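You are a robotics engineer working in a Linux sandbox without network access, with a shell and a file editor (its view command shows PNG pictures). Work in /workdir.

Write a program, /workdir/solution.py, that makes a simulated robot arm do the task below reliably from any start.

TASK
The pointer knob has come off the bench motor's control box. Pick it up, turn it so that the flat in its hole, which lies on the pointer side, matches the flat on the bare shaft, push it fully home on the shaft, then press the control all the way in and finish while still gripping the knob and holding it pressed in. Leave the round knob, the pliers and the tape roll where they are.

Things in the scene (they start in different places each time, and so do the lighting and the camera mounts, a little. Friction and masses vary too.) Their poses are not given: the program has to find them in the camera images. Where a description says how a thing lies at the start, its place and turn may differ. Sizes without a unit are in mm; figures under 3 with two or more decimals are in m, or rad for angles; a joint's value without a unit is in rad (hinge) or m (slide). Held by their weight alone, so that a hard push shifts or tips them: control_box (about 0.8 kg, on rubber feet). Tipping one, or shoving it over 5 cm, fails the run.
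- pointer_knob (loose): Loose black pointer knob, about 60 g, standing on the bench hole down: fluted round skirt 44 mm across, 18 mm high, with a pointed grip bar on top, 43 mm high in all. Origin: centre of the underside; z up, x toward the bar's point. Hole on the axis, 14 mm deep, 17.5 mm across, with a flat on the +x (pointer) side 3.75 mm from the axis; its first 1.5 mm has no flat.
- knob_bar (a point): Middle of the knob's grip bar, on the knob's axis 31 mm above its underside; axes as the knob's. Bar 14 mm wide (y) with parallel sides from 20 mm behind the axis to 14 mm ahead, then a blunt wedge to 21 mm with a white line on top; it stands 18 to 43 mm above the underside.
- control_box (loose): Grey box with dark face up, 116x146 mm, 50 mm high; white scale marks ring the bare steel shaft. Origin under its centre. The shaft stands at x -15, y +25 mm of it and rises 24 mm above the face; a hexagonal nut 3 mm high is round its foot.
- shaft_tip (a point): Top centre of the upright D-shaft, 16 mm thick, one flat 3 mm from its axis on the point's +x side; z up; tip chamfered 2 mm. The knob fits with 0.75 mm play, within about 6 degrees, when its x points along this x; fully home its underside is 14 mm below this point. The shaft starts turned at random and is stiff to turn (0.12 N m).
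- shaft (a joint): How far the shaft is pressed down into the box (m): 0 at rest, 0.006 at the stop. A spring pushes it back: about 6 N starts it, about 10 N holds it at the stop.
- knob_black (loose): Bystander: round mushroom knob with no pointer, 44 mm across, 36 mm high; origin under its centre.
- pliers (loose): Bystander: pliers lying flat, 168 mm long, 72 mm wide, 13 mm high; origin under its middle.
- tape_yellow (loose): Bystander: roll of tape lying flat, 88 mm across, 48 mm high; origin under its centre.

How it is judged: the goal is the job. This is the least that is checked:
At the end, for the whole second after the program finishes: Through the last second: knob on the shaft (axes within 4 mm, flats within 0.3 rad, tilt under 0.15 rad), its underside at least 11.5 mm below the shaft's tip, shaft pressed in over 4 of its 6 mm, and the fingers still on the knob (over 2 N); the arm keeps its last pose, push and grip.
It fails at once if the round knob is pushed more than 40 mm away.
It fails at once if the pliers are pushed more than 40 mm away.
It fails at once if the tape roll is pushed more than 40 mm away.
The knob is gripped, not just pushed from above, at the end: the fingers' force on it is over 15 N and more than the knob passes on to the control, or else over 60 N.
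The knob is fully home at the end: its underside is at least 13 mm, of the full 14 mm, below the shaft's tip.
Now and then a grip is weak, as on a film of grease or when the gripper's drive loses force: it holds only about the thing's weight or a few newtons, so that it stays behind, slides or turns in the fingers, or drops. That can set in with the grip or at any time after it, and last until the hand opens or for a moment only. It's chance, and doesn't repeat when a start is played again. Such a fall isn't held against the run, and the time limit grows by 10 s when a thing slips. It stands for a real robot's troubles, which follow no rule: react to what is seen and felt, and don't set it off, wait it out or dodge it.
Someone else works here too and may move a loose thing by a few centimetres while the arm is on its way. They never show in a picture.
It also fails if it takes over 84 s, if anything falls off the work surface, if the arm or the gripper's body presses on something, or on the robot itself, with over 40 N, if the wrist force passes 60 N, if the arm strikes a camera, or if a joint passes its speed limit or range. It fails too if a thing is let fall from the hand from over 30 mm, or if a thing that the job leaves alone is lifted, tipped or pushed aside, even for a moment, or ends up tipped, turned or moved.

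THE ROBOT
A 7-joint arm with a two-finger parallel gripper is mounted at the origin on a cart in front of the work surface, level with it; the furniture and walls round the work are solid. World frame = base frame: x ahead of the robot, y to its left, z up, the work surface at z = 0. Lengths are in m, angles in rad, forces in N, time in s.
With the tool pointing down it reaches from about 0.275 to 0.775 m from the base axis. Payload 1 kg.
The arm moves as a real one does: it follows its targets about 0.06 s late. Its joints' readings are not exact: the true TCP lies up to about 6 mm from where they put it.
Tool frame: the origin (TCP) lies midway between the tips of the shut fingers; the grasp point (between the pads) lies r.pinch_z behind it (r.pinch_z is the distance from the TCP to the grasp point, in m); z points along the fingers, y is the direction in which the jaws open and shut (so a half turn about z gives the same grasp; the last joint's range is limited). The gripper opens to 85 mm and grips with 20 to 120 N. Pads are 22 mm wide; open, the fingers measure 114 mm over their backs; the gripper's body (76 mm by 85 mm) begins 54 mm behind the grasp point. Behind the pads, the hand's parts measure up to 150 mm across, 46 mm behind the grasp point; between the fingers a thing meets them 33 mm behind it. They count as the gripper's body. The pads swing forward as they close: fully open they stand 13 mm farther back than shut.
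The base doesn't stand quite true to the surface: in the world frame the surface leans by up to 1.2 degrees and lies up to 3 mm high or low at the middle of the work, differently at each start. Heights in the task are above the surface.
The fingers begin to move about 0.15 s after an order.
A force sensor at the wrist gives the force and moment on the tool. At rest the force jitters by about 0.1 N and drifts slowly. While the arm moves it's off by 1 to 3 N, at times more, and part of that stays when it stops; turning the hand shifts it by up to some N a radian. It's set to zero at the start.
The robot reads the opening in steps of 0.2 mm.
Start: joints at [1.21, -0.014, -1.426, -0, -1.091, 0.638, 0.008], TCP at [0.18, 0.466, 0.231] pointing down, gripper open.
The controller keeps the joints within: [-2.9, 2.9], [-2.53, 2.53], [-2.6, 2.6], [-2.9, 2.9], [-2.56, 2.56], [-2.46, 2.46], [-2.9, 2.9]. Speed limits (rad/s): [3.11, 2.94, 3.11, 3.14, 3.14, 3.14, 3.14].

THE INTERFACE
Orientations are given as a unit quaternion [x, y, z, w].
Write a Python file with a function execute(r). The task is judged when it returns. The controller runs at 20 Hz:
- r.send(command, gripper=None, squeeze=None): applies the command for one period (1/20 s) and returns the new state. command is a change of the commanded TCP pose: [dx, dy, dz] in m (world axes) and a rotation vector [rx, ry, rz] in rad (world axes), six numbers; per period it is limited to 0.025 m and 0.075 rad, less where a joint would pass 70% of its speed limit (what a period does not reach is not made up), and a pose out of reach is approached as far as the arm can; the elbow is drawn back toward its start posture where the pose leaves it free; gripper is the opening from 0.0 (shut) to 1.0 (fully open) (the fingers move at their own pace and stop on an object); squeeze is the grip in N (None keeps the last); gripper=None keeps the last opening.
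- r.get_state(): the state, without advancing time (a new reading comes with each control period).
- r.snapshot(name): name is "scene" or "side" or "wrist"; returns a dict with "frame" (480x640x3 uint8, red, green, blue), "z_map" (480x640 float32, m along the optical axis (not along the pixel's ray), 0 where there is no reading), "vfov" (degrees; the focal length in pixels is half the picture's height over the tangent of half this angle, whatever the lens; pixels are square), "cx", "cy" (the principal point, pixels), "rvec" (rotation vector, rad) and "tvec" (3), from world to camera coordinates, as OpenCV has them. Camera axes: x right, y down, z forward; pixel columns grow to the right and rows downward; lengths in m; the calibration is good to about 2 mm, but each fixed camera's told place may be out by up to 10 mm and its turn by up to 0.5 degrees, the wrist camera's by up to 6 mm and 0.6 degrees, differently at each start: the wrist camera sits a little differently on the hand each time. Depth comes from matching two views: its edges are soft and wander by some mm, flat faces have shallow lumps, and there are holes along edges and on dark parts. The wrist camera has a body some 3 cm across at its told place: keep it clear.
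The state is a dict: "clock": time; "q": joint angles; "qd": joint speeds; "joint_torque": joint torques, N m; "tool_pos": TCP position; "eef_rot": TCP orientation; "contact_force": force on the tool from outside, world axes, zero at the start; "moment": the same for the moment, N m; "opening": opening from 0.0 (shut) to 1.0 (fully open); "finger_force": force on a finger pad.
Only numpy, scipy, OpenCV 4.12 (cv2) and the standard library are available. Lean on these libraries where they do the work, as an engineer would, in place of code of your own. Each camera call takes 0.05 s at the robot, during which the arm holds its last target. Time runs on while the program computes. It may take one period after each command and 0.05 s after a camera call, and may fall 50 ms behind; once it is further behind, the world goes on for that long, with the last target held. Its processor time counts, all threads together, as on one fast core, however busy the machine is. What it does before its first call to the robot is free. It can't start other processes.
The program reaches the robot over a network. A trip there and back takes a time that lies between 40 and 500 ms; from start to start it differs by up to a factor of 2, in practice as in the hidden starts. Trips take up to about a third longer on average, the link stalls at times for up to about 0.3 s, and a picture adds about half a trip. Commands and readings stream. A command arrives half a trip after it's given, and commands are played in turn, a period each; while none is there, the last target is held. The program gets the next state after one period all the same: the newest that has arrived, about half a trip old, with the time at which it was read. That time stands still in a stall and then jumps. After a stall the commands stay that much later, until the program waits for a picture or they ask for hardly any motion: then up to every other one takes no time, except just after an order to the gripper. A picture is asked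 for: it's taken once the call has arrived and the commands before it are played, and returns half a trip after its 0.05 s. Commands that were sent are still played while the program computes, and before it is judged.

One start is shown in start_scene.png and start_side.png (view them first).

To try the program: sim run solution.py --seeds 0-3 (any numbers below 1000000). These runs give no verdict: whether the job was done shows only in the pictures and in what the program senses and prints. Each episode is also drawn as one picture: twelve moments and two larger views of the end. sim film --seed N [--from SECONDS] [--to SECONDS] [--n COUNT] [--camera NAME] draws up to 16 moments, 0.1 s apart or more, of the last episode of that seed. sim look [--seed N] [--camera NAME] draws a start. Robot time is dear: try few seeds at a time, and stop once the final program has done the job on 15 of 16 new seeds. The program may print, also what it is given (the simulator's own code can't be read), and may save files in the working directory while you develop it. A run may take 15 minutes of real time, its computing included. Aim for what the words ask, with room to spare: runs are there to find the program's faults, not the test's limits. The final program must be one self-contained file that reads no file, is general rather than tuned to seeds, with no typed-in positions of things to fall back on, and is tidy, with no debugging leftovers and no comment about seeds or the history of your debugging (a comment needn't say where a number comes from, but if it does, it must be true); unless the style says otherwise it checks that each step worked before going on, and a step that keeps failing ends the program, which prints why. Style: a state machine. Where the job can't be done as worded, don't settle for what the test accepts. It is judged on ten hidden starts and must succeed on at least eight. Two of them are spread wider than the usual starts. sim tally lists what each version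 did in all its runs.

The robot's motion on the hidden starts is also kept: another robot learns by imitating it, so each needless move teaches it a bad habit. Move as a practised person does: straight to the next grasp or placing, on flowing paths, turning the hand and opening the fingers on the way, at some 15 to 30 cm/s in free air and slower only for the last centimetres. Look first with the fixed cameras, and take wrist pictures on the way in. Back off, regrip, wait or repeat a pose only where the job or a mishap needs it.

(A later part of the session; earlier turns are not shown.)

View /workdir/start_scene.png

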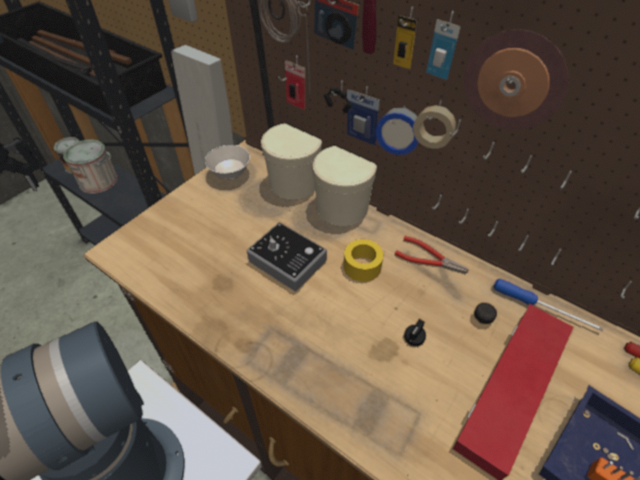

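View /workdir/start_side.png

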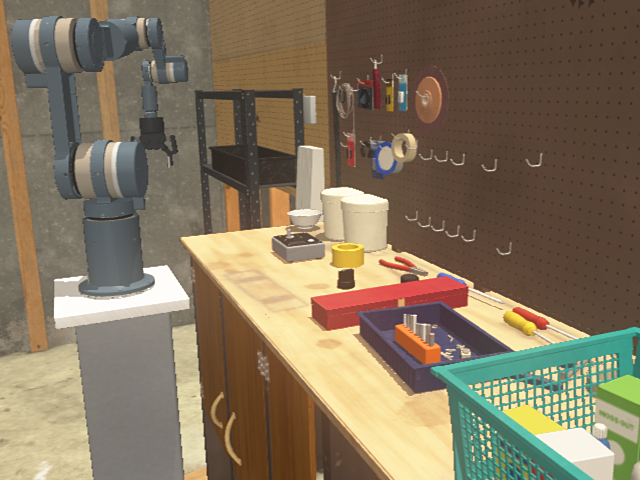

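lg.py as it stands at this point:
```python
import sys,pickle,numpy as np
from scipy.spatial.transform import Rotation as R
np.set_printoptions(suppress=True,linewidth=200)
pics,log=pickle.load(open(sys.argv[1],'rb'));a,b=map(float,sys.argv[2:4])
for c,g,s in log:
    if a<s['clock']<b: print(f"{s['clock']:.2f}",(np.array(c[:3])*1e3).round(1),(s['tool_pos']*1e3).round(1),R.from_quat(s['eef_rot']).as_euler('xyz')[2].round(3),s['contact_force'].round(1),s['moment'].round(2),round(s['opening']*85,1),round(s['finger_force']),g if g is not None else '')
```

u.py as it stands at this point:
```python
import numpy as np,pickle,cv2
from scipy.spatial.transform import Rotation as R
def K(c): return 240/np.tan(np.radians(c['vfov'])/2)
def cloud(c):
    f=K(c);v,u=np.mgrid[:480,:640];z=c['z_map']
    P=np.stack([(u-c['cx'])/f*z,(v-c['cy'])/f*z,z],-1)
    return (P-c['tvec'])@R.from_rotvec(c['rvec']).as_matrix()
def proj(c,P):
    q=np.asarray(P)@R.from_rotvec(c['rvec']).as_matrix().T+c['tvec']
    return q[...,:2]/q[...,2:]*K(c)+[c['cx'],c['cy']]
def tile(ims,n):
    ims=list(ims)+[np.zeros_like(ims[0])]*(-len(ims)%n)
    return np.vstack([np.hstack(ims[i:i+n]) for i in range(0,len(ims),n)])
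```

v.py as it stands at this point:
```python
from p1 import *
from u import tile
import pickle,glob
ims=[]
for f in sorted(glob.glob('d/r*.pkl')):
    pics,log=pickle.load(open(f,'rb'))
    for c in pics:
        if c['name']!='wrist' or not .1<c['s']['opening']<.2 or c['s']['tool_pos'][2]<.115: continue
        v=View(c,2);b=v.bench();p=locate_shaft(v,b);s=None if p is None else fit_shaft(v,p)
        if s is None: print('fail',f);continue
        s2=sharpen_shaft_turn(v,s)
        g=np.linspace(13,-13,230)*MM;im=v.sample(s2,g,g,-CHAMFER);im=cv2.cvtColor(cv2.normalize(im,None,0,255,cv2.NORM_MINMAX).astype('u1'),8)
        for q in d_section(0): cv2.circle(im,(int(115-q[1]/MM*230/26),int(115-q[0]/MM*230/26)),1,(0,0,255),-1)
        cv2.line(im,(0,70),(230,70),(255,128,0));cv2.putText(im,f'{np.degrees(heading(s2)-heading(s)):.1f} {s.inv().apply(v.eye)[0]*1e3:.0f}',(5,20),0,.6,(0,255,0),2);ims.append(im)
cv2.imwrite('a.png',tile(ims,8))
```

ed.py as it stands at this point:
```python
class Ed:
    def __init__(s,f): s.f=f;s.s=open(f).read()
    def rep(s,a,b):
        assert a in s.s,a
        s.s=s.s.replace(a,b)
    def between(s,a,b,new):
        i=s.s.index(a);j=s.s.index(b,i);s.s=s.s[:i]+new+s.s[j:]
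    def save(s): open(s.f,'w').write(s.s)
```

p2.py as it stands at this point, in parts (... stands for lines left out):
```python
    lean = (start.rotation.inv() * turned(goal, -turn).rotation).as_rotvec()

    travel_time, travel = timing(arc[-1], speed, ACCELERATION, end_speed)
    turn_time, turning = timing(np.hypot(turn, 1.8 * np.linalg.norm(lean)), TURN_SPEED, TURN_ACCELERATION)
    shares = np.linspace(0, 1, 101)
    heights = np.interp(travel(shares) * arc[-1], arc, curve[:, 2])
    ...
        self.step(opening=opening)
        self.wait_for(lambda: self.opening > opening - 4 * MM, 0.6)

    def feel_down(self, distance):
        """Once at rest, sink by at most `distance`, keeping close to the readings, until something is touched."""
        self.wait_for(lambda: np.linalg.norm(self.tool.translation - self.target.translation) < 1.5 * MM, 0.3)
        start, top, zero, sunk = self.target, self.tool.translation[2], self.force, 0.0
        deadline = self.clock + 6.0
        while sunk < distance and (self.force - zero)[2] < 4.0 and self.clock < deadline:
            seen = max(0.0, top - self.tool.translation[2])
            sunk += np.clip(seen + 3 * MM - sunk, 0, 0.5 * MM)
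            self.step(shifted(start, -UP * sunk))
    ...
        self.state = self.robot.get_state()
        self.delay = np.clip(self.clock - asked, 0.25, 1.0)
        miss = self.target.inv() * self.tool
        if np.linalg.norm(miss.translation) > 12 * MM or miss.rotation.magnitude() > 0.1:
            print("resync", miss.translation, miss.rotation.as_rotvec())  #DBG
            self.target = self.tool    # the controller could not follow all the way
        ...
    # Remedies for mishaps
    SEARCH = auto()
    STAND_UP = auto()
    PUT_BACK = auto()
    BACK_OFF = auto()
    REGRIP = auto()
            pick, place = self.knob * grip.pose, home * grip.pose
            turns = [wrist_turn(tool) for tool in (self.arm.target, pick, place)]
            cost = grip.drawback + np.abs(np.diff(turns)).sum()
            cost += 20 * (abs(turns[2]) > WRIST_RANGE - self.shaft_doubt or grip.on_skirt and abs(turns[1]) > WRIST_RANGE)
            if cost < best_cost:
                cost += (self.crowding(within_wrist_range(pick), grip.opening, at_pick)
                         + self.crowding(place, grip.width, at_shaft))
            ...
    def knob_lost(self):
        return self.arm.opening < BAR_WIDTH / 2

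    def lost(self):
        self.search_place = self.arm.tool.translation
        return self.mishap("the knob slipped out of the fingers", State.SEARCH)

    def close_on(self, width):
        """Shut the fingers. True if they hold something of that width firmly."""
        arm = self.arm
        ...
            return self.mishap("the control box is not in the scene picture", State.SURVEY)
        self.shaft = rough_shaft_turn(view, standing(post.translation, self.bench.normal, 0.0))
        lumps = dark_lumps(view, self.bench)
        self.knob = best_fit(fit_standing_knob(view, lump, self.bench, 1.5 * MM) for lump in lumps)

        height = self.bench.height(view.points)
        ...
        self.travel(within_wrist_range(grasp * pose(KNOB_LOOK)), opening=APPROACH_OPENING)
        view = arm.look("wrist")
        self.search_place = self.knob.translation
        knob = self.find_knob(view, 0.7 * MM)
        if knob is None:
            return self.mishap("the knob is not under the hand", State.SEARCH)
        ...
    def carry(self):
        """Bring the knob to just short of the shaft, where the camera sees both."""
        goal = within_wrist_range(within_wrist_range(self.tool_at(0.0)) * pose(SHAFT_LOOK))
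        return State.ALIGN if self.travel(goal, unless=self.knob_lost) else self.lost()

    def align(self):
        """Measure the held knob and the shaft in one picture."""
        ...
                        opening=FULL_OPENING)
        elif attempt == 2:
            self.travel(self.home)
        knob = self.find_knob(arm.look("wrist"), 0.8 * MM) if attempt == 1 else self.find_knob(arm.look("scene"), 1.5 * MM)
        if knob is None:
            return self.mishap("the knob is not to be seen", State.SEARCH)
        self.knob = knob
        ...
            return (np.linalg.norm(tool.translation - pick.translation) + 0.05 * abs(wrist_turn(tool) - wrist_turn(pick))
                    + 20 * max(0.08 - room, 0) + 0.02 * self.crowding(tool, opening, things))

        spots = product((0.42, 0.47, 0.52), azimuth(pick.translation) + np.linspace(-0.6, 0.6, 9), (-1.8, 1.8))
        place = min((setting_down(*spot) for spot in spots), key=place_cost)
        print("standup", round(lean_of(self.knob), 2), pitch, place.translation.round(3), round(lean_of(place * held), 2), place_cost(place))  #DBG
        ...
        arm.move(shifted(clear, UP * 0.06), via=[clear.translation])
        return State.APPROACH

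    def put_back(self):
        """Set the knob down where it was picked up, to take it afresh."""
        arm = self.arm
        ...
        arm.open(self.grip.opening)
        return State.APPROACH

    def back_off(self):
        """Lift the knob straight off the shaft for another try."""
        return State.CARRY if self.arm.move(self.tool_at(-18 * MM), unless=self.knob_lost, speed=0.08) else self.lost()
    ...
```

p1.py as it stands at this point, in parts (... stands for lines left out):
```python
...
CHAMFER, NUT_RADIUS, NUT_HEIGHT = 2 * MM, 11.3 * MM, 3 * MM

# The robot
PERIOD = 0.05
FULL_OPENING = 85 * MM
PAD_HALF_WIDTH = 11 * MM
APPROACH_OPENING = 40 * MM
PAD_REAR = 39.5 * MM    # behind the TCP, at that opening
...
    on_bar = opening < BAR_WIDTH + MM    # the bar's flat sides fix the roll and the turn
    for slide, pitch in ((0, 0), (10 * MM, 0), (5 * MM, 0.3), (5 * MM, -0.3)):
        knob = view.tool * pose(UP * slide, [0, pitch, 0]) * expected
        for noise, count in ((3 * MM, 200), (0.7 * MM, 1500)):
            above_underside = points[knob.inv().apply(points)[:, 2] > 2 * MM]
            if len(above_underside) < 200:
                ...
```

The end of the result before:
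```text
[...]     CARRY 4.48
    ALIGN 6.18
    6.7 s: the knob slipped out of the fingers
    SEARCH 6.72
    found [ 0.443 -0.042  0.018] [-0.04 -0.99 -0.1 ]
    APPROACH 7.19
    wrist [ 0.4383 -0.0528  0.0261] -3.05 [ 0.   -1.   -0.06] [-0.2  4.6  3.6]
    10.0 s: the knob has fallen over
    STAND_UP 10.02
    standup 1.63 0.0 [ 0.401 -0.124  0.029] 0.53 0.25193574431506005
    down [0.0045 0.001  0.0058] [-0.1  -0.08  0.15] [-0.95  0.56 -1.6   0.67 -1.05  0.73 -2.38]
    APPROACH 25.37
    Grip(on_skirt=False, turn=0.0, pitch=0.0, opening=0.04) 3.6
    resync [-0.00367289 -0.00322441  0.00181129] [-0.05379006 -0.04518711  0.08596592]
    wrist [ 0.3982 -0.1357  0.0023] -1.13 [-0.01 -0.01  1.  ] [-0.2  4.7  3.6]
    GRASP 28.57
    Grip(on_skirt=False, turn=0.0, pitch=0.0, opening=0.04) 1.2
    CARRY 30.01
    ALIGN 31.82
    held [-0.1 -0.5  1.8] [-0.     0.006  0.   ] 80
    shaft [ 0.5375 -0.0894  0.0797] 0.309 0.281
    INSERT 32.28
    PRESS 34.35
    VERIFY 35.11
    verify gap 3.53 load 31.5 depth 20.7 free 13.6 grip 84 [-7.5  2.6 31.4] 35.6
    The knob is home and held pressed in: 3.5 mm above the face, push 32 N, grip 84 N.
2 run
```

```bash
cd /workdir; python3 lg.py d/r22708658.pkl 5.5 6.7 | awk 'NR%2'; python3 lg.py d/r22803058.pkl 6.2 7.4| awk 'NR%2'; cat > v.py <<'E'
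from p1 import *
from u import tile
import pickle,glob
np.set_printoptions(suppress=True,linewidth=200,precision=1)
for f in sorted(glob.glob('d/r*.pkl'))[2:]:
    pics,log=pickle.load(open(f,'rb'));s0=pics[0]['s'];out=[]
    for c in pics[1:3]:
        p=s0['tool_pos'].copy();R=Rotation.from_quat(s0['eef_rot'])
        for cmd,g,s in log:
            if s['clock']<c['s']['clock']-.1: p+=cmd[:3];R=Rotation.from_rotvec(cmd[3:])*R
        out+=[np.linalg.norm(c['s']['tool_pos']-p)*1e3,(R.inv()*Rotation.from_quat(c['s']['eef_rot'])).magnitude()*1e3]
    print(np.array(out),end=' ')
pics,log=pickle.load(open('d/r22803058.pkl','rb'))
cv2.imwrite('a.png',tile([c['frame'][...,::-1] for c in pics[4:10]],3))
E
python3 v.py
```

View /workdir/a.png

```text
5.53 [0. 0. 0.] [398.2 173.6  28.4] -1.964 [ 0.7 -0.1 -0.4] [-0.02  0.01 -0.02] 22.9 0 
5.65 [0. 0. 0.] [398.4 173.7  28.6] -1.964 [-1.1 -1.6 22.4] [-0.23  0.4  -0.03] 12.1 82 
5.75 [ 0.  -0.   0.8] [398.4 173.7  28.6] -1.964 [-1.1 -1.7 21.6] [-0.22  0.4  -0.04] 12.1 82 
5.81 [ 0.  -0.   3.8] [398.5 173.8  28.5] -1.964 [ 0.4 -0.4  2. ] [-0.08  0.13 -0.02] 12.1 80 
5.95 [ 0.  -0.1  7.7] [398.5 173.8  28.5] -1.964 [ 0.7 -0.1 -0.1] [-0.    0.02 -0.02] 13.9 3 
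6.05 [ 0.4 -0.8 11.1] [398.5 173.8  28.4] -1.964 [ 0.8 -0.1 -0.1] [-0.01  0.01 -0.02] 13.9 2 
6.15 [ 1.6 -3.7 12.1] [398.9 173.9  29.2] -1.964 [ 0.6 -0.4 -0.7] [ 0.    0.03 -0.02] 13.9 2 
6.24 [ 3.7 -8.4  9. ] [397.9 173.5  32.2] -1.964 [ 0.5 -0.2 -0.7] [-0.01 -0.03 -0.03] 13.9 2 
6.35 [  4.7 -10.8   5.2] [396.  172.7  45. ] -1.962 [ 0.2 -0.7 -1.3] [-0.    0.06 -0.02] 13.9 1 
6.44 [  5.  -11.5   3. ] [397.4 172.9  64. ] -1.942 [ 0.9 -0.6 -0.4] [ 0.    0.03 -0.02] 3.4 0 
6.53 [ 2.5 -5.7  1.5] [400.1 170.6  85.5] -1.894 [0.8 0.8 0.8] [ 0.04  0.03 -0.03] 0.0 0 
6.23 [0. 0. 0.] [ 527.3 -219.5   25.8] 3.116 [-0.3 -0.1  0.5] [-0.15 -0.01  0.  ] 14.4 1 
6.32 [-0.   0.   0.1] [ 527.5 -219.6   26. ] 3.116 [-0.1  0.1 15.7] [0.09 0.01 0.01] 12.1 82 
6.44 [-0.  0.  1.] [ 527.5 -219.6   25.9] 3.116 [ 0.1 -0.3  9.7] [-0.07 -0.05  0.02] 12.1 82 
6.54 [-0.   0.   2.8] [ 527.6 -219.6   25.9] 3.116 [ 0.3  0.2 -0.2] [ 0.   -0.02  0.01] 13.7 14 
6.64 [-0.  0.  5.] [ 527.6 -219.6   25.8] 3.116 [-0.1  0.2 -0. ] [0.03 0.   0.01] 13.9 3 
6.74 [-0.1  0.2  7.3] [ 527.6 -219.6   25.8] 3.116 [-0.2  0.4  0.2] [0.05 0.01 0.01] 13.9 3 
6.83 [-0.4  1.   8.9] [ 527.3 -219.5   26.1] 3.116 [ 0.3  0.3 -0.6] [-0.01 -0.02  0.01] 13.9 2 
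6.92 [-1.2  3.   9.2] [ 527.3 -219.5   28.9] 3.116 [-0.   0.2 -0.9] [ 0.04 -0.    0.01] 13.9 2 
7.01 [-2.4  5.9  7.5] [ 527.3 -219.6   35.6] 3.116 [ 0.3 -0.2 -0.7] [ 0.02  0.02 -0.  ] 13.9 2 
7.13 [-3.2  7.8  5. ] [ 527.8 -219.8   52.4] 3.126 [1.7 0.5 0.4] [ 0.01 -0.01 -0.  ] 8.8 0 
7.22 [-2.5  6.2  3. ] [ 527.6 -219.8   68.5] -3.119 [0.3 1.5 0.1] [0.   0.   0.01] 0.0 0 
7.34 [-0.8  2.1  1. ] [ 525.9 -217.    90.8] -3.013 [-0.4 -0.5 -0.4] [-0.03 -0.   -0.  ] 0.0 0 
[1.4 1.7 4.  5.5] [1.5 1.6 4.1 5.7] [2.2 1.1 2.5 3.6] [1.7 2.8 2.9 3.9] [4.1 4.2 3.1 0.5] [2.  2.3 3.8 5.4] [1.8 3.2 2.4 3.8] [0.8 3.5 2.  3.3] [1.7 2.5 4.4 7.3] [3.  2.7 3.  4.9] [1.  1.4 3.2 5.9] [1.6 2.6 3.6 3.4] [1.2 1.8 3.3 4.4] [1.6 2.3 4.8 7.2] [1.4 2.4 1.9 2.2] [0.7 0.8 3.9 5.7] [1.5 2.4 3.7 4.7] [1.6 2.7 3.4 4.3] [1.7 0.7 3.4 5.1] [1.6 1.6 3.4 5.1] [1.4 2.9 3.8 4.7] [2.  1.6 1.9 1.5] [1.5 1.2 3.  3.3] [1.9 1.5 2.2 2.9] [2.4 1.3 5.3 9.4] [2.  2.8 3.1 4.7] [1.4 1.5 4.3 5.9] [1.5 1.2 5.5 7.1]
```

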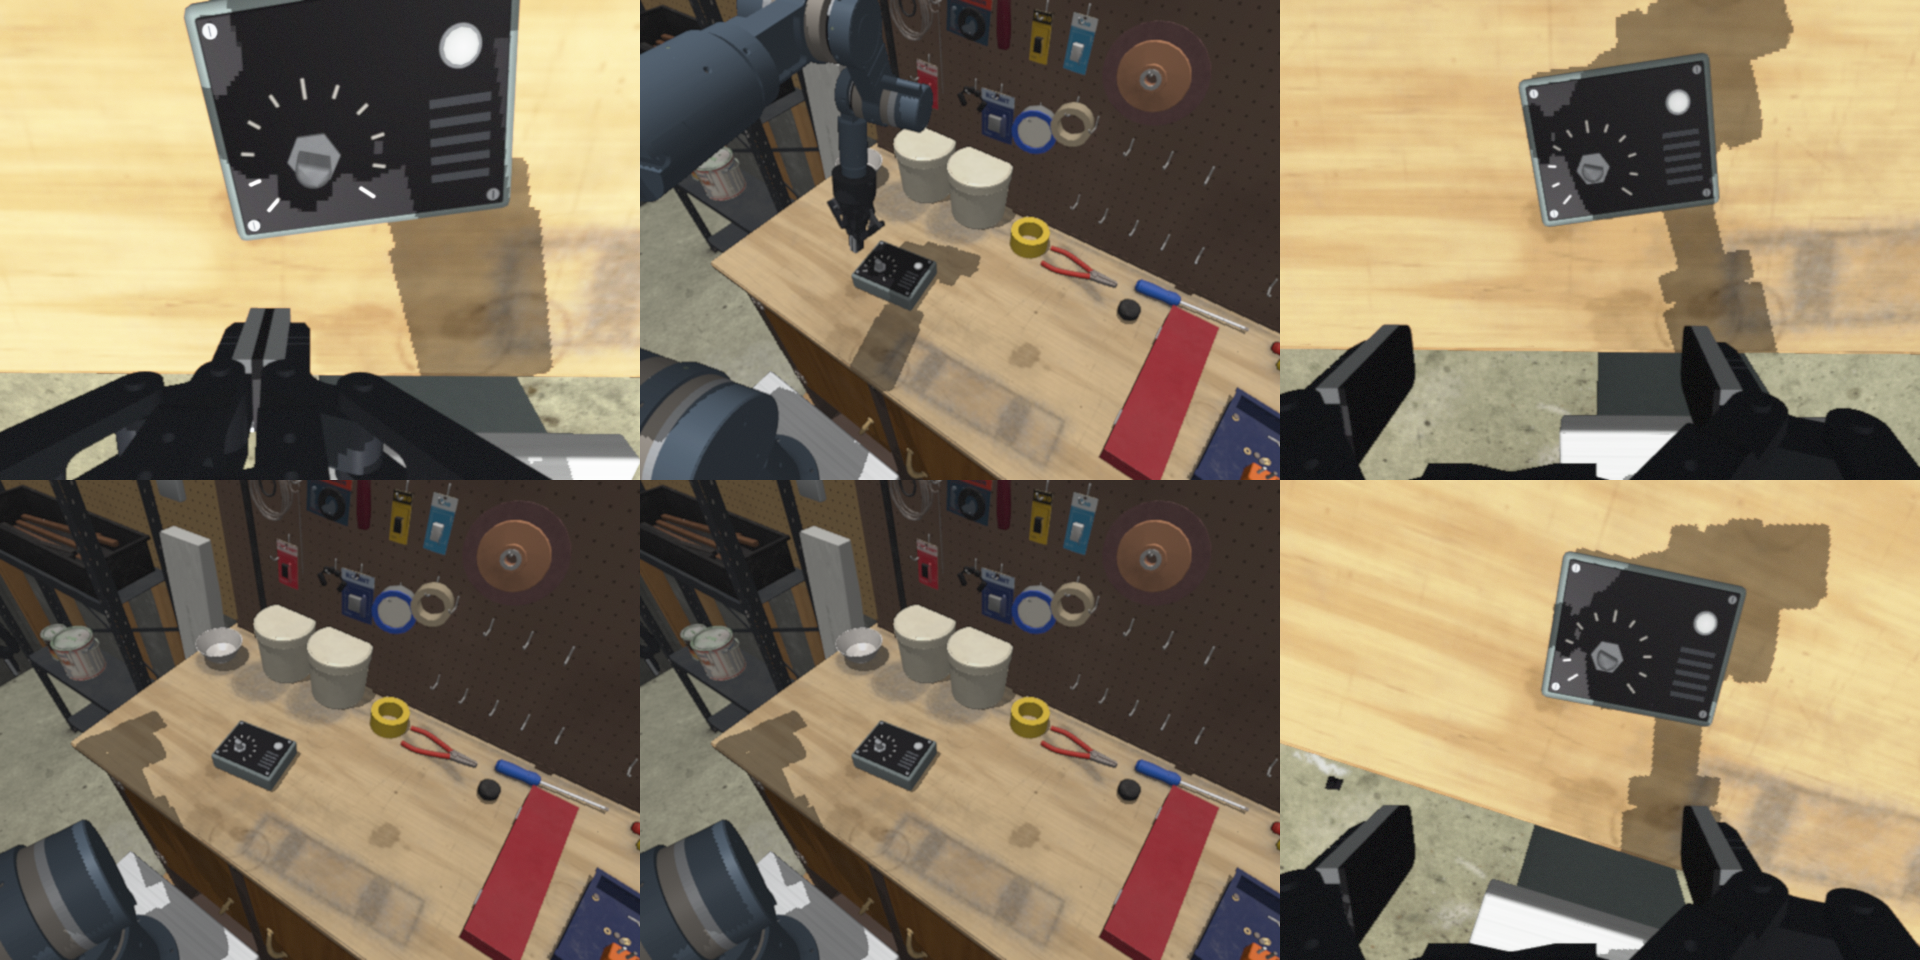

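```bash
cd /workdir; python3 - <<'E'
from ed import Ed
e=Ed('p2.py')
e.rep("if np.linalg.norm(miss.translation) > 12 * MM or miss.rotation.magnitude() > 0.1:","touching = np.linalg.norm(self.force) > 8\n        if not touching and (np.linalg.norm(miss.translation) > 9 * MM or miss.rotation.magnitude() > 0.025):")
e.rep("1.8 * np.linalg.norm(lean)","2.2 * np.linalg.norm(lean)");e.rep("(0.42, 0.47, 0.52)","(0.47, 0.52, 0.57)")
e.between("    def lost(self)","    def close_on",'''    def over_pick(self, tool):
        return np.linalg.norm((tool.translation - self.knob.translation)[:2]) < 0.04

    def lost(self):
        self.search_place = self.arm.tool.translation
        remedy = State.APPROACH if self.over_pick(self.arm.tool) else State.SEARCH
        return self.mishap("the knob slipped out of the fingers", remedy)

''')
e.rep("        return State.ALIGN if self.travel(goal, unless=self.knob_lost) else self.lost()\n",'''
        def weak_at_lift_off():
            return self.arm.grip < FIRM_GRIP and self.over_pick(self.arm.target)

        if self.travel(goal, unless=lambda: self.knob_lost() or weak_at_lift_off()):
            return State.ALIGN
        return self.lost() if self.knob_lost() else self.mishap("the grip went weak at lift-off", State.CHECK_GRIP)
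''')
e.rep("    PUT_BACK = auto()","    CHECK_GRIP = auto()\n    PUT_BACK = auto()")
e.between("    def put_back","    def back_off",'''    def check_grip(self):
        """See and feel whether the knob is still fit to be carried."""
        arm = self.arm
        view = arm.look("wrist")
        if self.knob_lost():
            return self.lost()
        knob = fit_held_knob(view, arm.opening, self.held)
        self.held = None if knob is None else view.tool.inv() * knob
        if knob is None or arm.grip < FIRM_GRIP:
            return State.PUT_BACK
        return State.CARRY if arm.opening > 0.75 * self.grip.width else State.PUT_BACK

    def put_back(self):
        """Set the knob down where it was picked up, to take it afresh."""
        arm = self.arm
        unsure = self.held is None or arm.grip < FIRM_GRIP
        down = within_wrist_range(self.knob * (self.grip.pose if self.held is None else self.held.inv()))
        # A knob that may slide out could end up under the fingertips: feel the way down from above its top.
        margin = KNOB_HEIGHT - SKIRT_HEIGHT if unsure else 3 * MM
        margin = np.clip(arm.target.translation[2] - down.translation[2], 0.0, margin)
        if not self.travel(shifted(down, UP * margin), unless=self.knob_lost):
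            return self.lost()
        arm.feel_down(margin, unless=self.knob_lost)
        arm.open(self.grip.opening)
        return State.APPROACH

''')
e.rep("def feel_down(self, distance):","def feel_down(self, distance, unless=lambda: False):")
e.rep("and self.clock < deadline:\n            seen","and self.clock < deadline and not unless():\n            seen")
e.rep("deadline = self.clock + 6.0","deadline = self.clock + 8.0")
e.rep("                            or grip.on_skirt","XX") if False else None
e.rep("            cost += 20 * (abs(turns[2]) > WRIST_RANGE - self.shaft_doubt or grip.on_skirt and abs(turns[1]) > WRIST_RANGE)\n",
"""            # The fingers square up a bar that they meet a little askew, but not the round skirt.
            if abs(turns[2]) > WRIST_RANGE - self.shaft_doubt or (grip.on_skirt and abs(turns[1]) > WRIST_RANGE):
                cost += 20
""")
e.rep("""        knob = self.find_knob(arm.look("wrist"), 0.8 * MM) if attempt == 1 else self.find_knob(arm.look("scene"), 1.5 * MM)
""","""        camera = "wrist" if attempt == 1 else "scene"
        knob = self.find_knob(arm.look(camera), DEPTH_NOISE[camera])
""")
e.rep("self.find_knob(view, 0.7 * MM)",'self.find_knob(view, DEPTH_NOISE["wrist"])');e.rep("self.bench, 1.5 * MM)",'self.bench, DEPTH_NOISE["scene"])')
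e.save()
e=Ed('p1.py')
e.rep("PERIOD = 0.05\n",'PERIOD = 0.05\nDEPTH_NOISE = {"scene": 1.5 * MM, "wrist": 0.7 * MM}\n');e.rep("(0.7 * MM, 1500)",'(DEPTH_NOISE["wrist"], 1500)')
e.save()
E
cat > mk.sh <<'E'
cat p1.py p2.py | grep -v '#DBG' > solution.py
E
sh mk.sh; awk 'length>120{print FILENAME": "FNR": "length}' solution.py; sed -n '/^# -* the arm/,$p' solution.py
```

```text
solution.py: 1030: 132
solution.py: 1094: 128
solution.py: 1115: 121
# ---------------------------------------------------------------- the arm

SPEED, ACCELERATION = 0.30, 0.7
TURN_SPEED, TURN_ACCELERATION = 1.42, 3.5
WRIST_RANGE = 2.84   # of the hand's turn from pointing its camera away from the base
INNER_RADIUS = 0.33
FACE_DOWN = pose(rotvec=[np.pi, 0, 0])


def wrist_turn(tool):
    return wrap(heading(tool) - azimuth(tool.translation))


def turned(tool, angle):
    """`tool` turned on the spot about the vertical."""
    return RigidTransform.from_components(tool.translation, Rotation.from_rotvec(UP * angle) * tool.rotation)


def within_wrist_range(tool):
    turn = wrist_turn(tool)
    return turned(tool, np.clip(turn, -WRIST_RANGE, WRIST_RANGE) - turn)


def timing(distance, speed, acceleration, end_speed=0.0):
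    """The time needed, and the progress from 0 to 1 against the share of that time, with smooth ramps."""
    distance = max(distance, 1e-6)
    speed = min(speed, np.sqrt(distance * acceleration))
    end_speed = min(end_speed, speed)
    rise, fall = speed / acceleration, 1.2 * (speed - end_speed) / acceleration + 1e-6
    duration = rise + fall + max(0.0, distance - rise * speed / 2 - fall * (speed + end_speed) / 2) / speed
    t = np.linspace(0, duration, 200)
    up, down = (np.sin(np.pi / 2 * np.clip(ramp, 0, 1)) ** 2 for ramp in (t / rise, (duration - t) / fall))
    progress = np.cumsum(up * (end_speed + (speed - end_speed) * down))
    return duration, lambda share: np.interp(share, t / duration, progress / progress[-1])


def trajectory(start, goal, via=(), speed=SPEED, end_speed=0.0, turn_above=(-1.0, -1.0)):
    """Tool poses, one a period, along the Bezier curve with control points `via`.

    The hand turns the way round that the wrist allows, from when it has risen to the first
    height of `turn_above` until it sinks below the second.
    """
    controls = np.array([start.translation, *via, goal.translation])
    curve = BPoly(controls[:, None], [0, 1])(np.linspace(0, 1, 200))
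    radius = np.linalg.norm(curve[:, :2], axis=1, keepdims=True)
    curve[:, :2] *= np.maximum(1, min(INNER_RADIUS, radius[0, 0], radius[-1, 0]) / radius)
    arc = np.r_[0, np.cumsum(np.linalg.norm(np.diff(curve, axis=0), axis=1))]
    turn = wrist_turn(goal) - wrist_turn(start) + azimuth(goal.translation) - azimuth(start.translation)
    lean = (start.rotation.inv() * turned(goal, -turn).rotation).as_rotvec()

    travel_time, travel = timing(arc[-1], speed, ACCELERATION, end_speed)
    turn_time, turning = timing(np.hypot(turn, 2.2 * np.linalg.norm(lean)), TURN_SPEED, TURN_ACCELERATION)
    shares = np.linspace(0, 1, 101)
    heights = np.interp(travel(shares) * arc[-1], arc, curve[:, 2])
    first, last = (shares[heights >= min(level, heights.max())][end] for level, end in zip(turn_above, (0, -1)))
    first, last = min(first, 0.4), max(last, min(first, 0.4) + 0.25)
    steps = max(2, int(np.ceil(max(travel_time, turn_time / (last - first)) / PERIOD)))
    shares = np.arange(1, steps + 1) / steps
    positions = np.stack([np.interp(travel(shares) * arc[-1], arc, c) for c in curve.T], 1)
    done = turning((shares - first) / (last - first))[:, None]
    rotations = Rotation.from_rotvec(done * turn * UP) * start.rotation * Rotation.from_rotvec(done * lean)
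    return RigidTransform.from_components(positions, rotations)


class Arm:
    """Keeps track of the commanded tool pose and of the newest reading."""

    def __init__(self, robot):
        self.robot = robot
        self.state = robot.get_state()
        self.target = self.tool
        self.camera_error = np.zeros(3)
        self.delay = 0.5    # from an order to the reading that shows it

    @property
    def clock(self):
        return self.state["clock"]

    @property
    def tool(self):
        return RigidTransform.from_components(self.state["tool_pos"], Rotation.from_quat(self.state["eef_rot"]))

    @property
    def opening(self):
        return self.state["opening"] * FULL_OPENING

    @property
    def force(self):
        return np.asarray(self.state["contact_force"])

    @property
    def grip(self):
        return self.state["finger_force"]

    def step(self, target=None, opening=None, squeeze=None):
        target = self.target if target is None else target
        command = np.r_[target.translation - self.target.translation,
                        (target.rotation * self.target.rotation.inv()).as_rotvec()]
        gripper = None if opening is None else opening / FULL_OPENING
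        self.state = self.robot.send(command, gripper=gripper, squeeze=squeeze)
        self.target = target

    def move(self, goal, opening=None, unless=lambda: False, **shape):
        """Follow a trajectory to `goal`. If `unless()` comes true, brake and return False."""
        path = trajectory(self.target, goal, **shape)
        for i in range(len(path)):
            self.step(path[i], opening if i == 0 else None)
            if unless():
                for share in (0.75, 0.5, 0.25) if 0 < i < len(path) - 1 else ():
                    self.step(shifted(self.target, share * (path[i].translation - path[i - 1].translation)))
                return False
        return True

    def wait_for(self, condition, seconds):
        """Hold still until `condition()`, for at most `seconds` beyond the link's delay."""
        deadline = self.clock + self.delay + seconds
        while not condition():
            if self.clock > deadline:
                return False
            self.step()
        return True

    def open(self, opening):
        self.step(opening=opening)
        self.wait_for(lambda: self.opening > opening - 4 * MM, 0.6)

    def feel_down(self, distance, unless=lambda: False):
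        """Once at rest, sink by at most `distance`, keeping close to the readings, until something is touched."""
        self.wait_for(lambda: np.linalg.norm(self.tool.translation - self.target.translation) < 1.5 * MM, 0.3)
        start, top, zero, sunk = self.target, self.tool.translation[2], self.force, 0.0
        deadline = self.clock + 8.0
        while sunk < distance and (self.force - zero)[2] < 4.0 and self.clock < deadline and not unless():
            seen = max(0.0, top - self.tool.translation[2])
            sunk += np.clip(seen + 3 * MM - sunk, 0, 0.5 * MM)
            self.step(shifted(start, -UP * sunk))

    def look(self, camera):
        asked = self.clock
        shot = self.robot.snapshot(camera)
        self.state = self.robot.get_state()
        self.delay = np.clip(self.clock - asked, 0.25, 1.0)
        miss = self.target.inv() * self.tool
        touching = np.linalg.norm(self.force) > 8
        if not touching and (np.linalg.norm(miss.translation) > 9 * MM or miss.rotation.magnitude() > 0.025):
            self.target = self.tool    # the controller could not follow all the way
        if camera != "wrist":
            return View(shot, stride=1)
        view = View(shot, stride=2)
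        error = mount_error(view) if abs(self.opening - APPROACH_OPENING) < 0.6 * MM else None
        if error is not None:
            self.camera_error = error
        view.correct(self.camera_error)
        return view


# ---------------------------------------------------------------- the job

KNOB_LOOK = np.array([-12, 0, -75]) * MM     # from the grasp, in tool axes
SHAFT_LOOK = np.array([-38, 0, -38]) * MM    # from the knob touching the shaft's tip, in tool axes
SQUEEZE, FIRM_GRIP = 80.0, 50.0
TOUCH_FORCE, PRESS_FORCE, EXCESS_FORCE = 3.5, 15.0, 36.0
LEAD = SHAFT_TRAVEL + 4 * MM                 # the shaft's spring and the arm's give take up this much push
NO_ROOM = 80.0                               # crowding at which the hand would surely collide
MAX_ENTRIES = 7

# The hand's outline, in mm, as columns that run back from a front face, so that they also cover the way in:
# middle x and y, half width in x and y, growth of the latter with the opening, front z, room to keep.
HAND_OUTLINE = np.array([[0, 0, 13, 15, 0.5, 0, 5],          # fingers
                         [0, 0, 15, 30, 0.5, -38, 10],       # links
                         [0, 0, 20, 61, 0.18, -52, 16],      # knuckles
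                         [0, 0, 40, 43, 0, -72, 16],         # body
                         [66, 17, 20, 20, 0, -122, 16],      # camera
                         [0, 0, 60, 60, 0, -290, 16]])       # wrist
WRIST_IN_TOOL = np.array([0, 0, -0.35])


class State(Enum):
    SURVEY = auto()
    APPROACH = auto()
    GRASP = auto()
    CARRY = auto()
    ALIGN = auto()
    INSERT = auto()
    PRESS = auto()
    VERIFY = auto()
    DONE = auto()
    # Remedies for mishaps
    SEARCH = auto()
    STAND_UP = auto()
    CHECK_GRIP = auto()
    PUT_BACK = auto()
    BACK_OFF = auto()
    REGRIP = auto()


@dataclass
class Grip:
    """A way to take the standing knob: by the bar or, where that leaves the hand no room, by the skirt."""
    on_skirt: bool
    turn: float        # from the pointer to the camera's side
    pitch: float       # the hand leans away from the camera's side
    opening: float     # on the way in

    @property
    def width(self):
        return 2 * SKIRT_RADIUS + MM if self.on_skirt else BAR_WIDTH

    @property
    def pose(self):
        """The tool in the knob's frame."""
        height = (0.0 if self.on_skirt else SKIRT_HEIGHT) + 5 * MM + PAD_HALF_WIDTH * abs(np.sin(self.pitch))
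        return pose(UP * height, UP * self.turn) * FACE_DOWN * pose(rotvec=[0, self.pitch, 0])

    @property
    def drawback(self):
        """Weighed against radians of turning. From the pointer's side the camera sees the shaft's flat best."""
        return 7 * self.on_skirt + abs(self.turn) / 6 + 3 * abs(self.pitch) + 30 * (self.width + 26 * MM - self.opening)


PITCHES = (0.0, 0.15, 0.3, -0.2)
GRIPS = ([Grip(False, *rest) for rest in product((0.0, np.pi), PITCHES, (APPROACH_OPENING, 24 * MM))]
         + [Grip(True, *rest) for rest in product(np.linspace(-np.pi, np.pi, 13)[1:], PITCHES, (62 * MM, 53 * MM))])


def fallen_grasp(knob, pitch):
    """The tool across the skirt of a fallen knob, with the camera on the bar's side."""
    upward = axis(knob, 2)
    yaw = azimuth(upward) if upward[2] > -0.97 else heading(knob) + np.pi / 2
    over = within_wrist_range(standing(knob.apply(UP * 13 * MM), UP, yaw) * FACE_DOWN)
    return over * pose(rotvec=[0, pitch, 0]) * pose(UP * 7 * MM)


def lean_of(knob):
    return angle_between(axis(knob, 2), UP)


def is_upright(knob):
    return lean_of(knob) < 0.6


class Job:
    """The state machine. Each state is the method of the same name, which returns the next state."""

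    def __init__(self, robot):
        self.arm = Arm(robot)
        self.home = self.arm.target
        self.entries = Counter()
        self.trouble = "none seen"
        self.bench = None
        self.surroundings = None            # points on the other things, from the scene camera
        self.close_by = np.empty((0, 3))    # and from the wrist camera
        self.knob = None                    # where it last rested
        self.shaft = None                   # the tip, not pressed
        self.shaft_doubt = 0.6              # how far off the shaft's turn may be
        self.grip = None
        self.held = None                    # the knob in the tool's frame, as last measured
        self.search_place = None
        self.failed_searches = 0
        self.force_zero = np.zeros(3)
        self.pushed = 0.0                   # commanded depth of the knob's underside below the tip
        self.free_depth = 0.0               # the greatest depth reached without resistance

    def run(self):
        state = State.SURVEY
        while state is not State.DONE:
            self.entries[state] += 1
            if self.entries[state] > MAX_ENTRIES:
                raise Failure(f"{state.name} was tried {MAX_ENTRIES} times; last trouble: {self.trouble}")
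            state = getattr(self, state.name.lower())()

    def mishap(self, trouble, remedy):
        self.trouble = trouble
        print(f"{self.arm.clock:.1f} s: {trouble}")
        return remedy

    # ------------------------------------------------------------ seeing

    def find_knob(self, view, noise):
        """The pointer knob in `view`, standing or fallen, or None."""
        bench = view.bench()
        hand = self.arm.tool.apply(-UP * 0.015)
        lumps = [lump for lump in dark_lumps(view, bench) if np.linalg.norm(lump.mean(0) - hand) > 0.025]
        if self.knob is not None:
            # The knob must rise where no other thing did at the start.
            skyline = Grid.skyline(self.surroundings, 12 * MM)
            lumps = [lump for lump in lumps if np.mean(lump[:, 2] > skyline[Grid.cells(lump)] + 10 * MM) > 0.25]
        knob = best_fit(fit_standing_knob(view, lump, bench, noise) for lump in lumps)
        if knob is not None or self.knob is None:
            return knob
        knob = best_fit((fit_fallen_knob(view, lump, noise) for lump in sorted(lumps, key=len)[-3:]), good=0.72)
        if knob is not None and is_upright(knob) and line_contrast(view, knob) < 0:
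            return knob * pose(rotvec=UP * np.pi)
        return knob

    # ------------------------------------------------------------ planning

    def things_near(self, position, distance):
        things = np.r_[self.surroundings, self.close_by]
        return things[np.linalg.norm(things[:, :2] - position[:2], axis=1) < distance]

    def crowding(self, tool, opening, things):
        """How many mm, in sum, `things` reach into the room kept round the hand. Stray points are ignored."""
        if len(things) < 4:
            return 0.0
        x, y, z = tool.inv().apply(things).T / MM
        mid_x, mid_y, half_x, half_y, growth, front, room = HAND_OUTLINE.T[..., None]
        gap = np.maximum(np.maximum(np.abs(x - mid_x) - half_x, z - front),
                         np.abs(y - mid_y) - half_y - growth * opening / MM)
        depth = np.maximum(-np.partition(gap - room, 3, axis=1)[:, 3], 0)
        return np.sum(depth + 4 * np.maximum(depth - room[:, 0], 0))

    def plan_grasp(self):
        """Choose the grip that needs least turning and has room at the pick and the shaft. Returns the pick."""
        at_pick, at_shaft = (self.things_near(frame.translation, 0.2) for frame in (self.knob, self.shaft))
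        at_shaft = at_shaft[at_shaft[:, 2] > self.shaft.translation[2] + 0.02]
        home = self.shaft * pose(-UP * (HOLE_DEPTH + SHAFT_TRAVEL))
        best_cost = np.inf
        for grip in sorted(GRIPS, key=lambda grip: grip.drawback):
            if grip.drawback > best_cost:
                break
            pick, place = self.knob * grip.pose, home * grip.pose
            turns = [wrist_turn(tool) for tool in (self.arm.target, pick, place)]
            cost = grip.drawback + np.abs(np.diff(turns)).sum()
            # The fingers square up a bar that they meet a little askew, but not the round skirt.
            if abs(turns[2]) > WRIST_RANGE - self.shaft_doubt or (grip.on_skirt and abs(turns[1]) > WRIST_RANGE):
< truncated lines 329-405 >
...      elif self.load() < TOUCH_FORCE:
                self.free_depth = max(self.free_depth, self.depth())
            ahead = min(self.free_depth + LEAD, deepest) - self.pushed
            if ahead > 0.3 * MM:
                settled_at = arm.clock + arm.delay
            elif self.load() > PRESS_FORCE or (arm.clock > settled_at and self.pushed > deepest - MM):
                return
            elif arm.clock > settled_at:
                self.free_depth += (2.5 if self.load() < PRESS_FORCE - 4 else 1.2) * MM
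            self.pushed += np.clip(0.35 * ahead, 0, self.creep_speed() * PERIOD)
            arm.step(self.tool_at(self.pushed))

    # ------------------------------------------------------------ the job's states

    def survey(self):
        """Find the shaft, the knob and what stands round them with the scene camera."""
        view = self.arm.look("scene")
        self.bench = view.bench()
        post = locate_shaft(view, self.bench)
        if post is None:
            return self.mishap("the control box is not in the scene picture", State.SURVEY)
        self.shaft = rough_shaft_turn(view, standing(post.translation, self.bench.normal, 0.0))
        lumps = dark_lumps(view, self.bench)
        self.knob = best_fit(fit_standing_knob(view, lump, self.bench, DEPTH_NOISE["scene"]) for lump in lumps)

        height = self.bench.height(view.points)
        things = view.points[(height > 8 * MM) & (height < 0.45) & (view.points[:, 0] > 0.28)][::4]
        if self.knob is None:
            self.surroundings, self.search_place = things, self.shaft.translation
            return self.mishap("the pointer knob is not in the scene picture", State.SEARCH)
        place = self.knob.translation[:2]
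        self.surroundings = things[(np.linalg.norm(things[:, :2] - place, axis=1) > 0.035) | (things[:, 2] > 0.07)]
        return State.APPROACH

    def approach(self):
        """Go to just above the knob and see where it is now."""
        arm = self.arm
        grasp = self.plan_grasp() if is_upright(self.knob) else fallen_grasp(self.knob, 0.0) * pose(UP * -0.04)
        self.travel(within_wrist_range(grasp * pose(KNOB_LOOK)), opening=APPROACH_OPENING)
        view = arm.look("wrist")
        self.search_place = self.knob.translation
        knob = self.find_knob(view, DEPTH_NOISE["wrist"])
        if knob is None:
            return self.mishap("the knob is not under the hand", State.SEARCH)
        self.knob, self.bench, self.failed_searches = knob, view.bench(), 0
        height = self.bench.height(view.points)
        low_things = view.points[(height > 6 * MM) & (height < 0.06)][::3]
        others = np.linalg.norm(low_things - knob.apply(UP * 0.015), axis=1) > 0.042
        self.close_by = low_things[others]
        return State.GRASP if is_upright(knob) else self.mishap("the knob has fallen over", State.STAND_UP)

    def grasp(self):
        """Come down on the knob and close on it."""
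        arm = self.arm
        goal = self.plan_grasp()
        beside_tall_thing = (self.things_near(goal.translation, 0.11)[:, 2] > goal.translation[2] + 0.06).any()
        if (abs(wrist_turn(goal) - wrist_turn(arm.target)) > (0.3 if beside_tall_thing else 0.9)
                or np.linalg.norm((goal.translation - arm.target.translation)[:2]) > 0.09):
            return self.mishap("the knob lies otherwise than it seemed", State.APPROACH)
        zero = arm.force
        via = [goal.apply(-UP * height) for height in (0.055, 0.03)]
        if not arm.move(goal, self.grip.opening, unless=lambda: np.linalg.norm(arm.force - zero) > 12,
                        via=via, speed=0.15, turn_above=(-1.0, self.knob.translation[2] + KNOB_HEIGHT + 5 * MM)):
            return self.mishap("the fingers met something on the way down", State.APPROACH)
        self.held = self.grip.pose.inv()
        if not self.close_on(self.grip.width):
            arm.open(self.grip.opening)
            return self.mishap("the grip is not firm", State.APPROACH)
        seat = self.knob * pose(UP * HOLE_DEPTH)
        if np.linalg.norm(seat.translation - self.shaft.translation) < 5 * MM:
            self.shaft, self.pushed, self.free_depth, self.force_zero = seat, HOLE_DEPTH, HOLE_DEPTH, zero
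            return State.PRESS
        return State.CARRY

    def carry(self):
        """Bring the knob to just short of the shaft, where the camera sees both."""
        goal = within_wrist_range(within_wrist_range(self.tool_at(0.0)) * pose(SHAFT_LOOK))

        def weak_at_lift_off():
            return self.arm.grip < FIRM_GRIP and self.over_pick(self.arm.target)

        if self.travel(goal, unless=lambda: self.knob_lost() or weak_at_lift_off()):
            return State.ALIGN
        return self.lost() if self.knob_lost() else self.mishap("the grip went weak at lift-off", State.CHECK_GRIP)

    def align(self):
        """Measure the held knob and the shaft in one picture."""
        arm = self.arm
        view = arm.look("wrist")
        if self.knob_lost():
            return self.lost()
        knob = fit_held_knob(view, arm.opening, self.grip.pose.inv())
        if knob is None:
            self.held = None
            return self.mishap("the knob does not sit properly in the fingers", State.PUT_BACK)
        self.held = view.tool.inv() * knob
        slip = self.grip.pose * self.held
        if lean_of(slip) > 0.35:
            return self.mishap("the knob has turned in the fingers", State.PUT_BACK)
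        if arm.grip < FIRM_GRIP and self.entries[State.BACK_OFF]:
            return self.mishap("the grip is too weak to guide the knob", State.PUT_BACK)

        post = locate_shaft(view, view.bench())
        if post is None:
            self.shaft = shifted(self.shaft, axis(view.tool, 0) * -0.02 + UP * 0.03)
            return self.mishap("the shaft is hidden", State.CARRY)
        shaft = fit_shaft(view, post)
        if shaft is None:
            place = post.translation - axis(view.tool, 0) * 0.008
            self.shaft = shifted(self.shaft, place - self.shaft.translation)
            return self.mishap("the shaft is not in clear view", State.CARRY)
        self.shaft, self.shaft_doubt = sharpen_shaft_turn(view, shaft), 0.1
        turn = wrist_turn(self.tool_at(0.0))
        if abs(turn) > WRIST_RANGE + 0.03:
            return self.mishap("the wrist cannot turn the knob far enough with this grip", State.PUT_BACK)
        return State.INSERT if abs(turn - wrist_turn(arm.target)) < 1.2 else State.CARRY

    def insert(self):
        """Slip the knob over the shaft until the flats have engaged."""
        arm = self.arm
        # After a jam, try a little to either side of the turn that was seen.
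        self.shaft = self.shaft * pose(rotvec=UP * (0.0, 0.08, -0.08)[self.entries[State.BACK_OFF] % 3])
        self.pushed, self.free_depth, self.force_zero = -6 * MM, 0.0, arm.force
        via = [self.tool_at(-height).translation for height in (0.03, 0.02)]
        if not arm.move(within_wrist_range(self.tool_at(self.pushed)), unless=self.knob_lost,
                        via=via, speed=0.1, end_speed=self.creep_speed(), turn_above=(-1.0, self.tool_at(-10 * MM).translation[2])):
            return self.lost()
        engaged = HOLE_DEPTH - 4 * MM
        self.push(until=lambda: self.free_depth > engaged)
        return State.PRESS if self.free_depth > engaged else State.VERIFY

    def press(self):
        """Push the knob home and the shaft down to its stop."""
        self.push()
        return State.VERIFY

    def verify(self):
        """Check the knob's height above the box by sight, and the push and the grip by feel."""
        arm = self.arm
        view = arm.look("wrist")
        if self.knob_lost():
            return self.lost()
        knob = fit_held_knob(view, arm.opening, self.held)
        x, y, z = self.shaft.inv().apply(view.points).T
        face = (np.abs(z + SHAFT_HEIGHT) < 3 * MM) & (np.abs(np.hypot(x, y) - 38 * MM) < 10 * MM)
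        if knob is None or face.sum() < 100:
            return self.mishap("the knob does not stand on the box as it should", State.BACK_OFF)
        gap = Plane(view.points[face], [3 * MM, 2 * MM]).height(knob.translation)
        missing = gap - (SHAFT_HEIGHT - HOLE_DEPTH - SHAFT_TRAVEL)
        if not -2 * MM < missing < SHAFT_TRAVEL + MM:
            return self.mishap("the knob is not on the shaft", State.BACK_OFF)
        if arm.grip < FIRM_GRIP:
            return self.mishap("the grip has gone weak", State.REGRIP)
        if self.load() < PRESS_FORCE - 2:
            return self.mishap("the control is not pressed to its stop", State.PRESS)
        if missing > 0.7 * MM:
            return self.mishap("the knob is not fully home", State.BACK_OFF)
        print(f"The knob is home and held pressed in: {gap / MM:.1f} mm above the face, "
              f"push {self.load():.0f} N, grip {arm.grip:.0f} N.")
        return State.DONE

    # ------------------------------------------------------------ remedies

    def search(self):
        """Look for the knob: from afar, then from above where it was lost, then with the arm out of the way."""
        arm, attempt = self.arm, self.failed_searches % 3
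        self.failed_searches += 1
        if attempt == 1:
            above = np.r_[self.search_place[:2], 0.26]
            self.travel(standing(above, UP, azimuth(above) + np.clip(wrist_turn(arm.target), -2, 2)) * FACE_DOWN,
                        opening=FULL_OPENING)
        elif attempt == 2:
            self.travel(self.home)
        camera = "wrist" if attempt == 1 else "scene"
        knob = self.find_knob(arm.look(camera), DEPTH_NOISE[camera])
        if knob is None:
            return self.mishap("the knob is not to be seen", State.SEARCH)
        self.knob = knob
        return State.APPROACH

    def stand_up(self):
        """Take a fallen knob by its skirt and set it down so nearly upright that it settles on its base."""
        arm = self.arm
        needed, opening = lean_of(self.knob) - 0.4, 62 * MM
        things = self.things_near(self.knob.translation, 0.7)

        def pick_cost(pitch):
            tool = fallen_grasp(self.knob, pitch)
            wrist_radius = np.linalg.norm(tool.apply(WRIST_IN_TOOL)[:2])
            return 0.1 * self.crowding(tool, opening, things) + 5 * (not 0.28 < wrist_radius < 0.72) + abs(needed + pitch - 0.8)

        pitch = min(np.linspace(0, -0.75, 6), key=pick_cost)
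        pick = fallen_grasp(self.knob, pitch)
        if self.crowding(pick, opening, things) > NO_ROOM:
            raise Failure("there is no room for the hand round the fallen knob")
        via = [pick.apply(-UP * height) for height in (0.09, 0.05)]
        arm.move(pick, opening, via=via, speed=0.12, turn_above=(-1.0, pick.translation[2] + 0.045))
        held = pick.inv() * self.knob
        if not self.close_on(2 * SKIRT_RADIUS + MM):
            arm.open(opening)
            return self.mishap("the grip on the skirt is not firm", State.APPROACH)

        # The hand leans across the arm to set it down, which the forearm's roll does best.
        def setting_down(radius, bearing, side):
            spot = self.bench.point(radius * np.array([np.cos(bearing), np.sin(bearing)]))
            tool = standing(spot, UP, bearing + side) * FACE_DOWN * pose(rotvec=[0, min(needed + pitch, 1.1), 0])
            return shifted(tool, UP * (7 * MM - self.bench.height((tool * held).apply(KNOB_CORNERS)).min()))

        def place_cost(tool):
            room = np.linalg.norm(things[:, :2] - tool.translation[:2], axis=1).min()
            return (np.linalg.norm(tool.translation - pick.translation) + 0.05 * abs(wrist_turn(tool) - wrist_turn(pick))
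                    + 20 * max(0.08 - room, 0) + 0.02 * self.crowding(tool, opening, things))

        spots = product((0.47, 0.52, 0.57), azimuth(pick.translation) + np.linspace(-0.6, 0.6, 9), (-1.8, 1.8))
        place = min((setting_down(*spot) for spot in spots), key=place_cost)
        via = [np.r_[tool.translation[:2], 0.17] for tool in (pick, pick, place, place)]
        if not arm.move(place, unless=self.knob_lost, via=via, turn_above=(0.1, 0.1)):
            return self.lost()
        arm.feel_down(0.02)
        arm.open(opening)
        released = arm.target * held
        self.knob = standing(self.bench.point(released.translation), self.bench.normal,
                             heading(released))
        clear = arm.target * pose(-UP * 0.05)
        arm.move(shifted(clear, UP * 0.06), via=[clear.translation])
        return State.APPROACH

    def check_grip(self):
        """See and feel whether the knob is still fit to be carried."""
        arm = self.arm
        view = arm.look("wrist")
        if self.knob_lost():
            return self.lost()
        knob = fit_held_knob(view, arm.opening, self.held)
        self.held = None if knob is None else view.tool.inv() * knob
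        if knob is None or arm.grip < FIRM_GRIP:
            return State.PUT_BACK
        return State.CARRY if arm.opening > 0.75 * self.grip.width else State.PUT_BACK

    def put_back(self):
        """Set the knob down where it was picked up, to take it afresh."""
        arm = self.arm
        unsure = self.held is None or arm.grip < FIRM_GRIP
        down = within_wrist_range(self.knob * (self.grip.pose if self.held is None else self.held.inv()))
        # A knob that may slide out could end up under the fingertips: feel the way down from above its top.
        margin = KNOB_HEIGHT - SKIRT_HEIGHT if unsure else 3 * MM
        margin = np.clip(arm.target.translation[2] - down.translation[2], 0.0, margin)
        if not self.travel(shifted(down, UP * margin), unless=self.knob_lost):
            return self.lost()
        arm.feel_down(margin, unless=self.knob_lost)
        arm.open(self.grip.opening)
        return State.APPROACH

    def back_off(self):
        """Lift the knob straight off the shaft for another try."""
        return State.CARRY if self.arm.move(self.tool_at(-18 * MM), unless=self.knob_lost, speed=0.08) else self.lost()

    def regrip(self):
        """Let go of the knob, which stays on the shaft, and grip it afresh."""
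        arm = self.arm
        opening = self.grip.width + 10 * MM
        self.held = shifted(self.held, self.grip.pose.inv().translation - self.held.translation)
        self.pushed = HOLE_DEPTH - 4 * MM    # the arm lags some mm when it reverses under load
        arm.move(self.tool_at(self.pushed), opening, speed=0.05)
        arm.wait_for(lambda: arm.opening > opening - 2 * MM and self.depth() < HOLE_DEPTH + 2 * MM, 0.5)
        if not self.close_on(self.grip.width):
            return self.lost() if self.knob_lost() else self.mishap("the grip is still not firm", State.REGRIP)
        self.free_depth = self.depth()
        return State.PRESS


def execute(r):
    try:
        Job(r).run()
    except Failure as failure:
        print(f"Stopped: {failure}")
```

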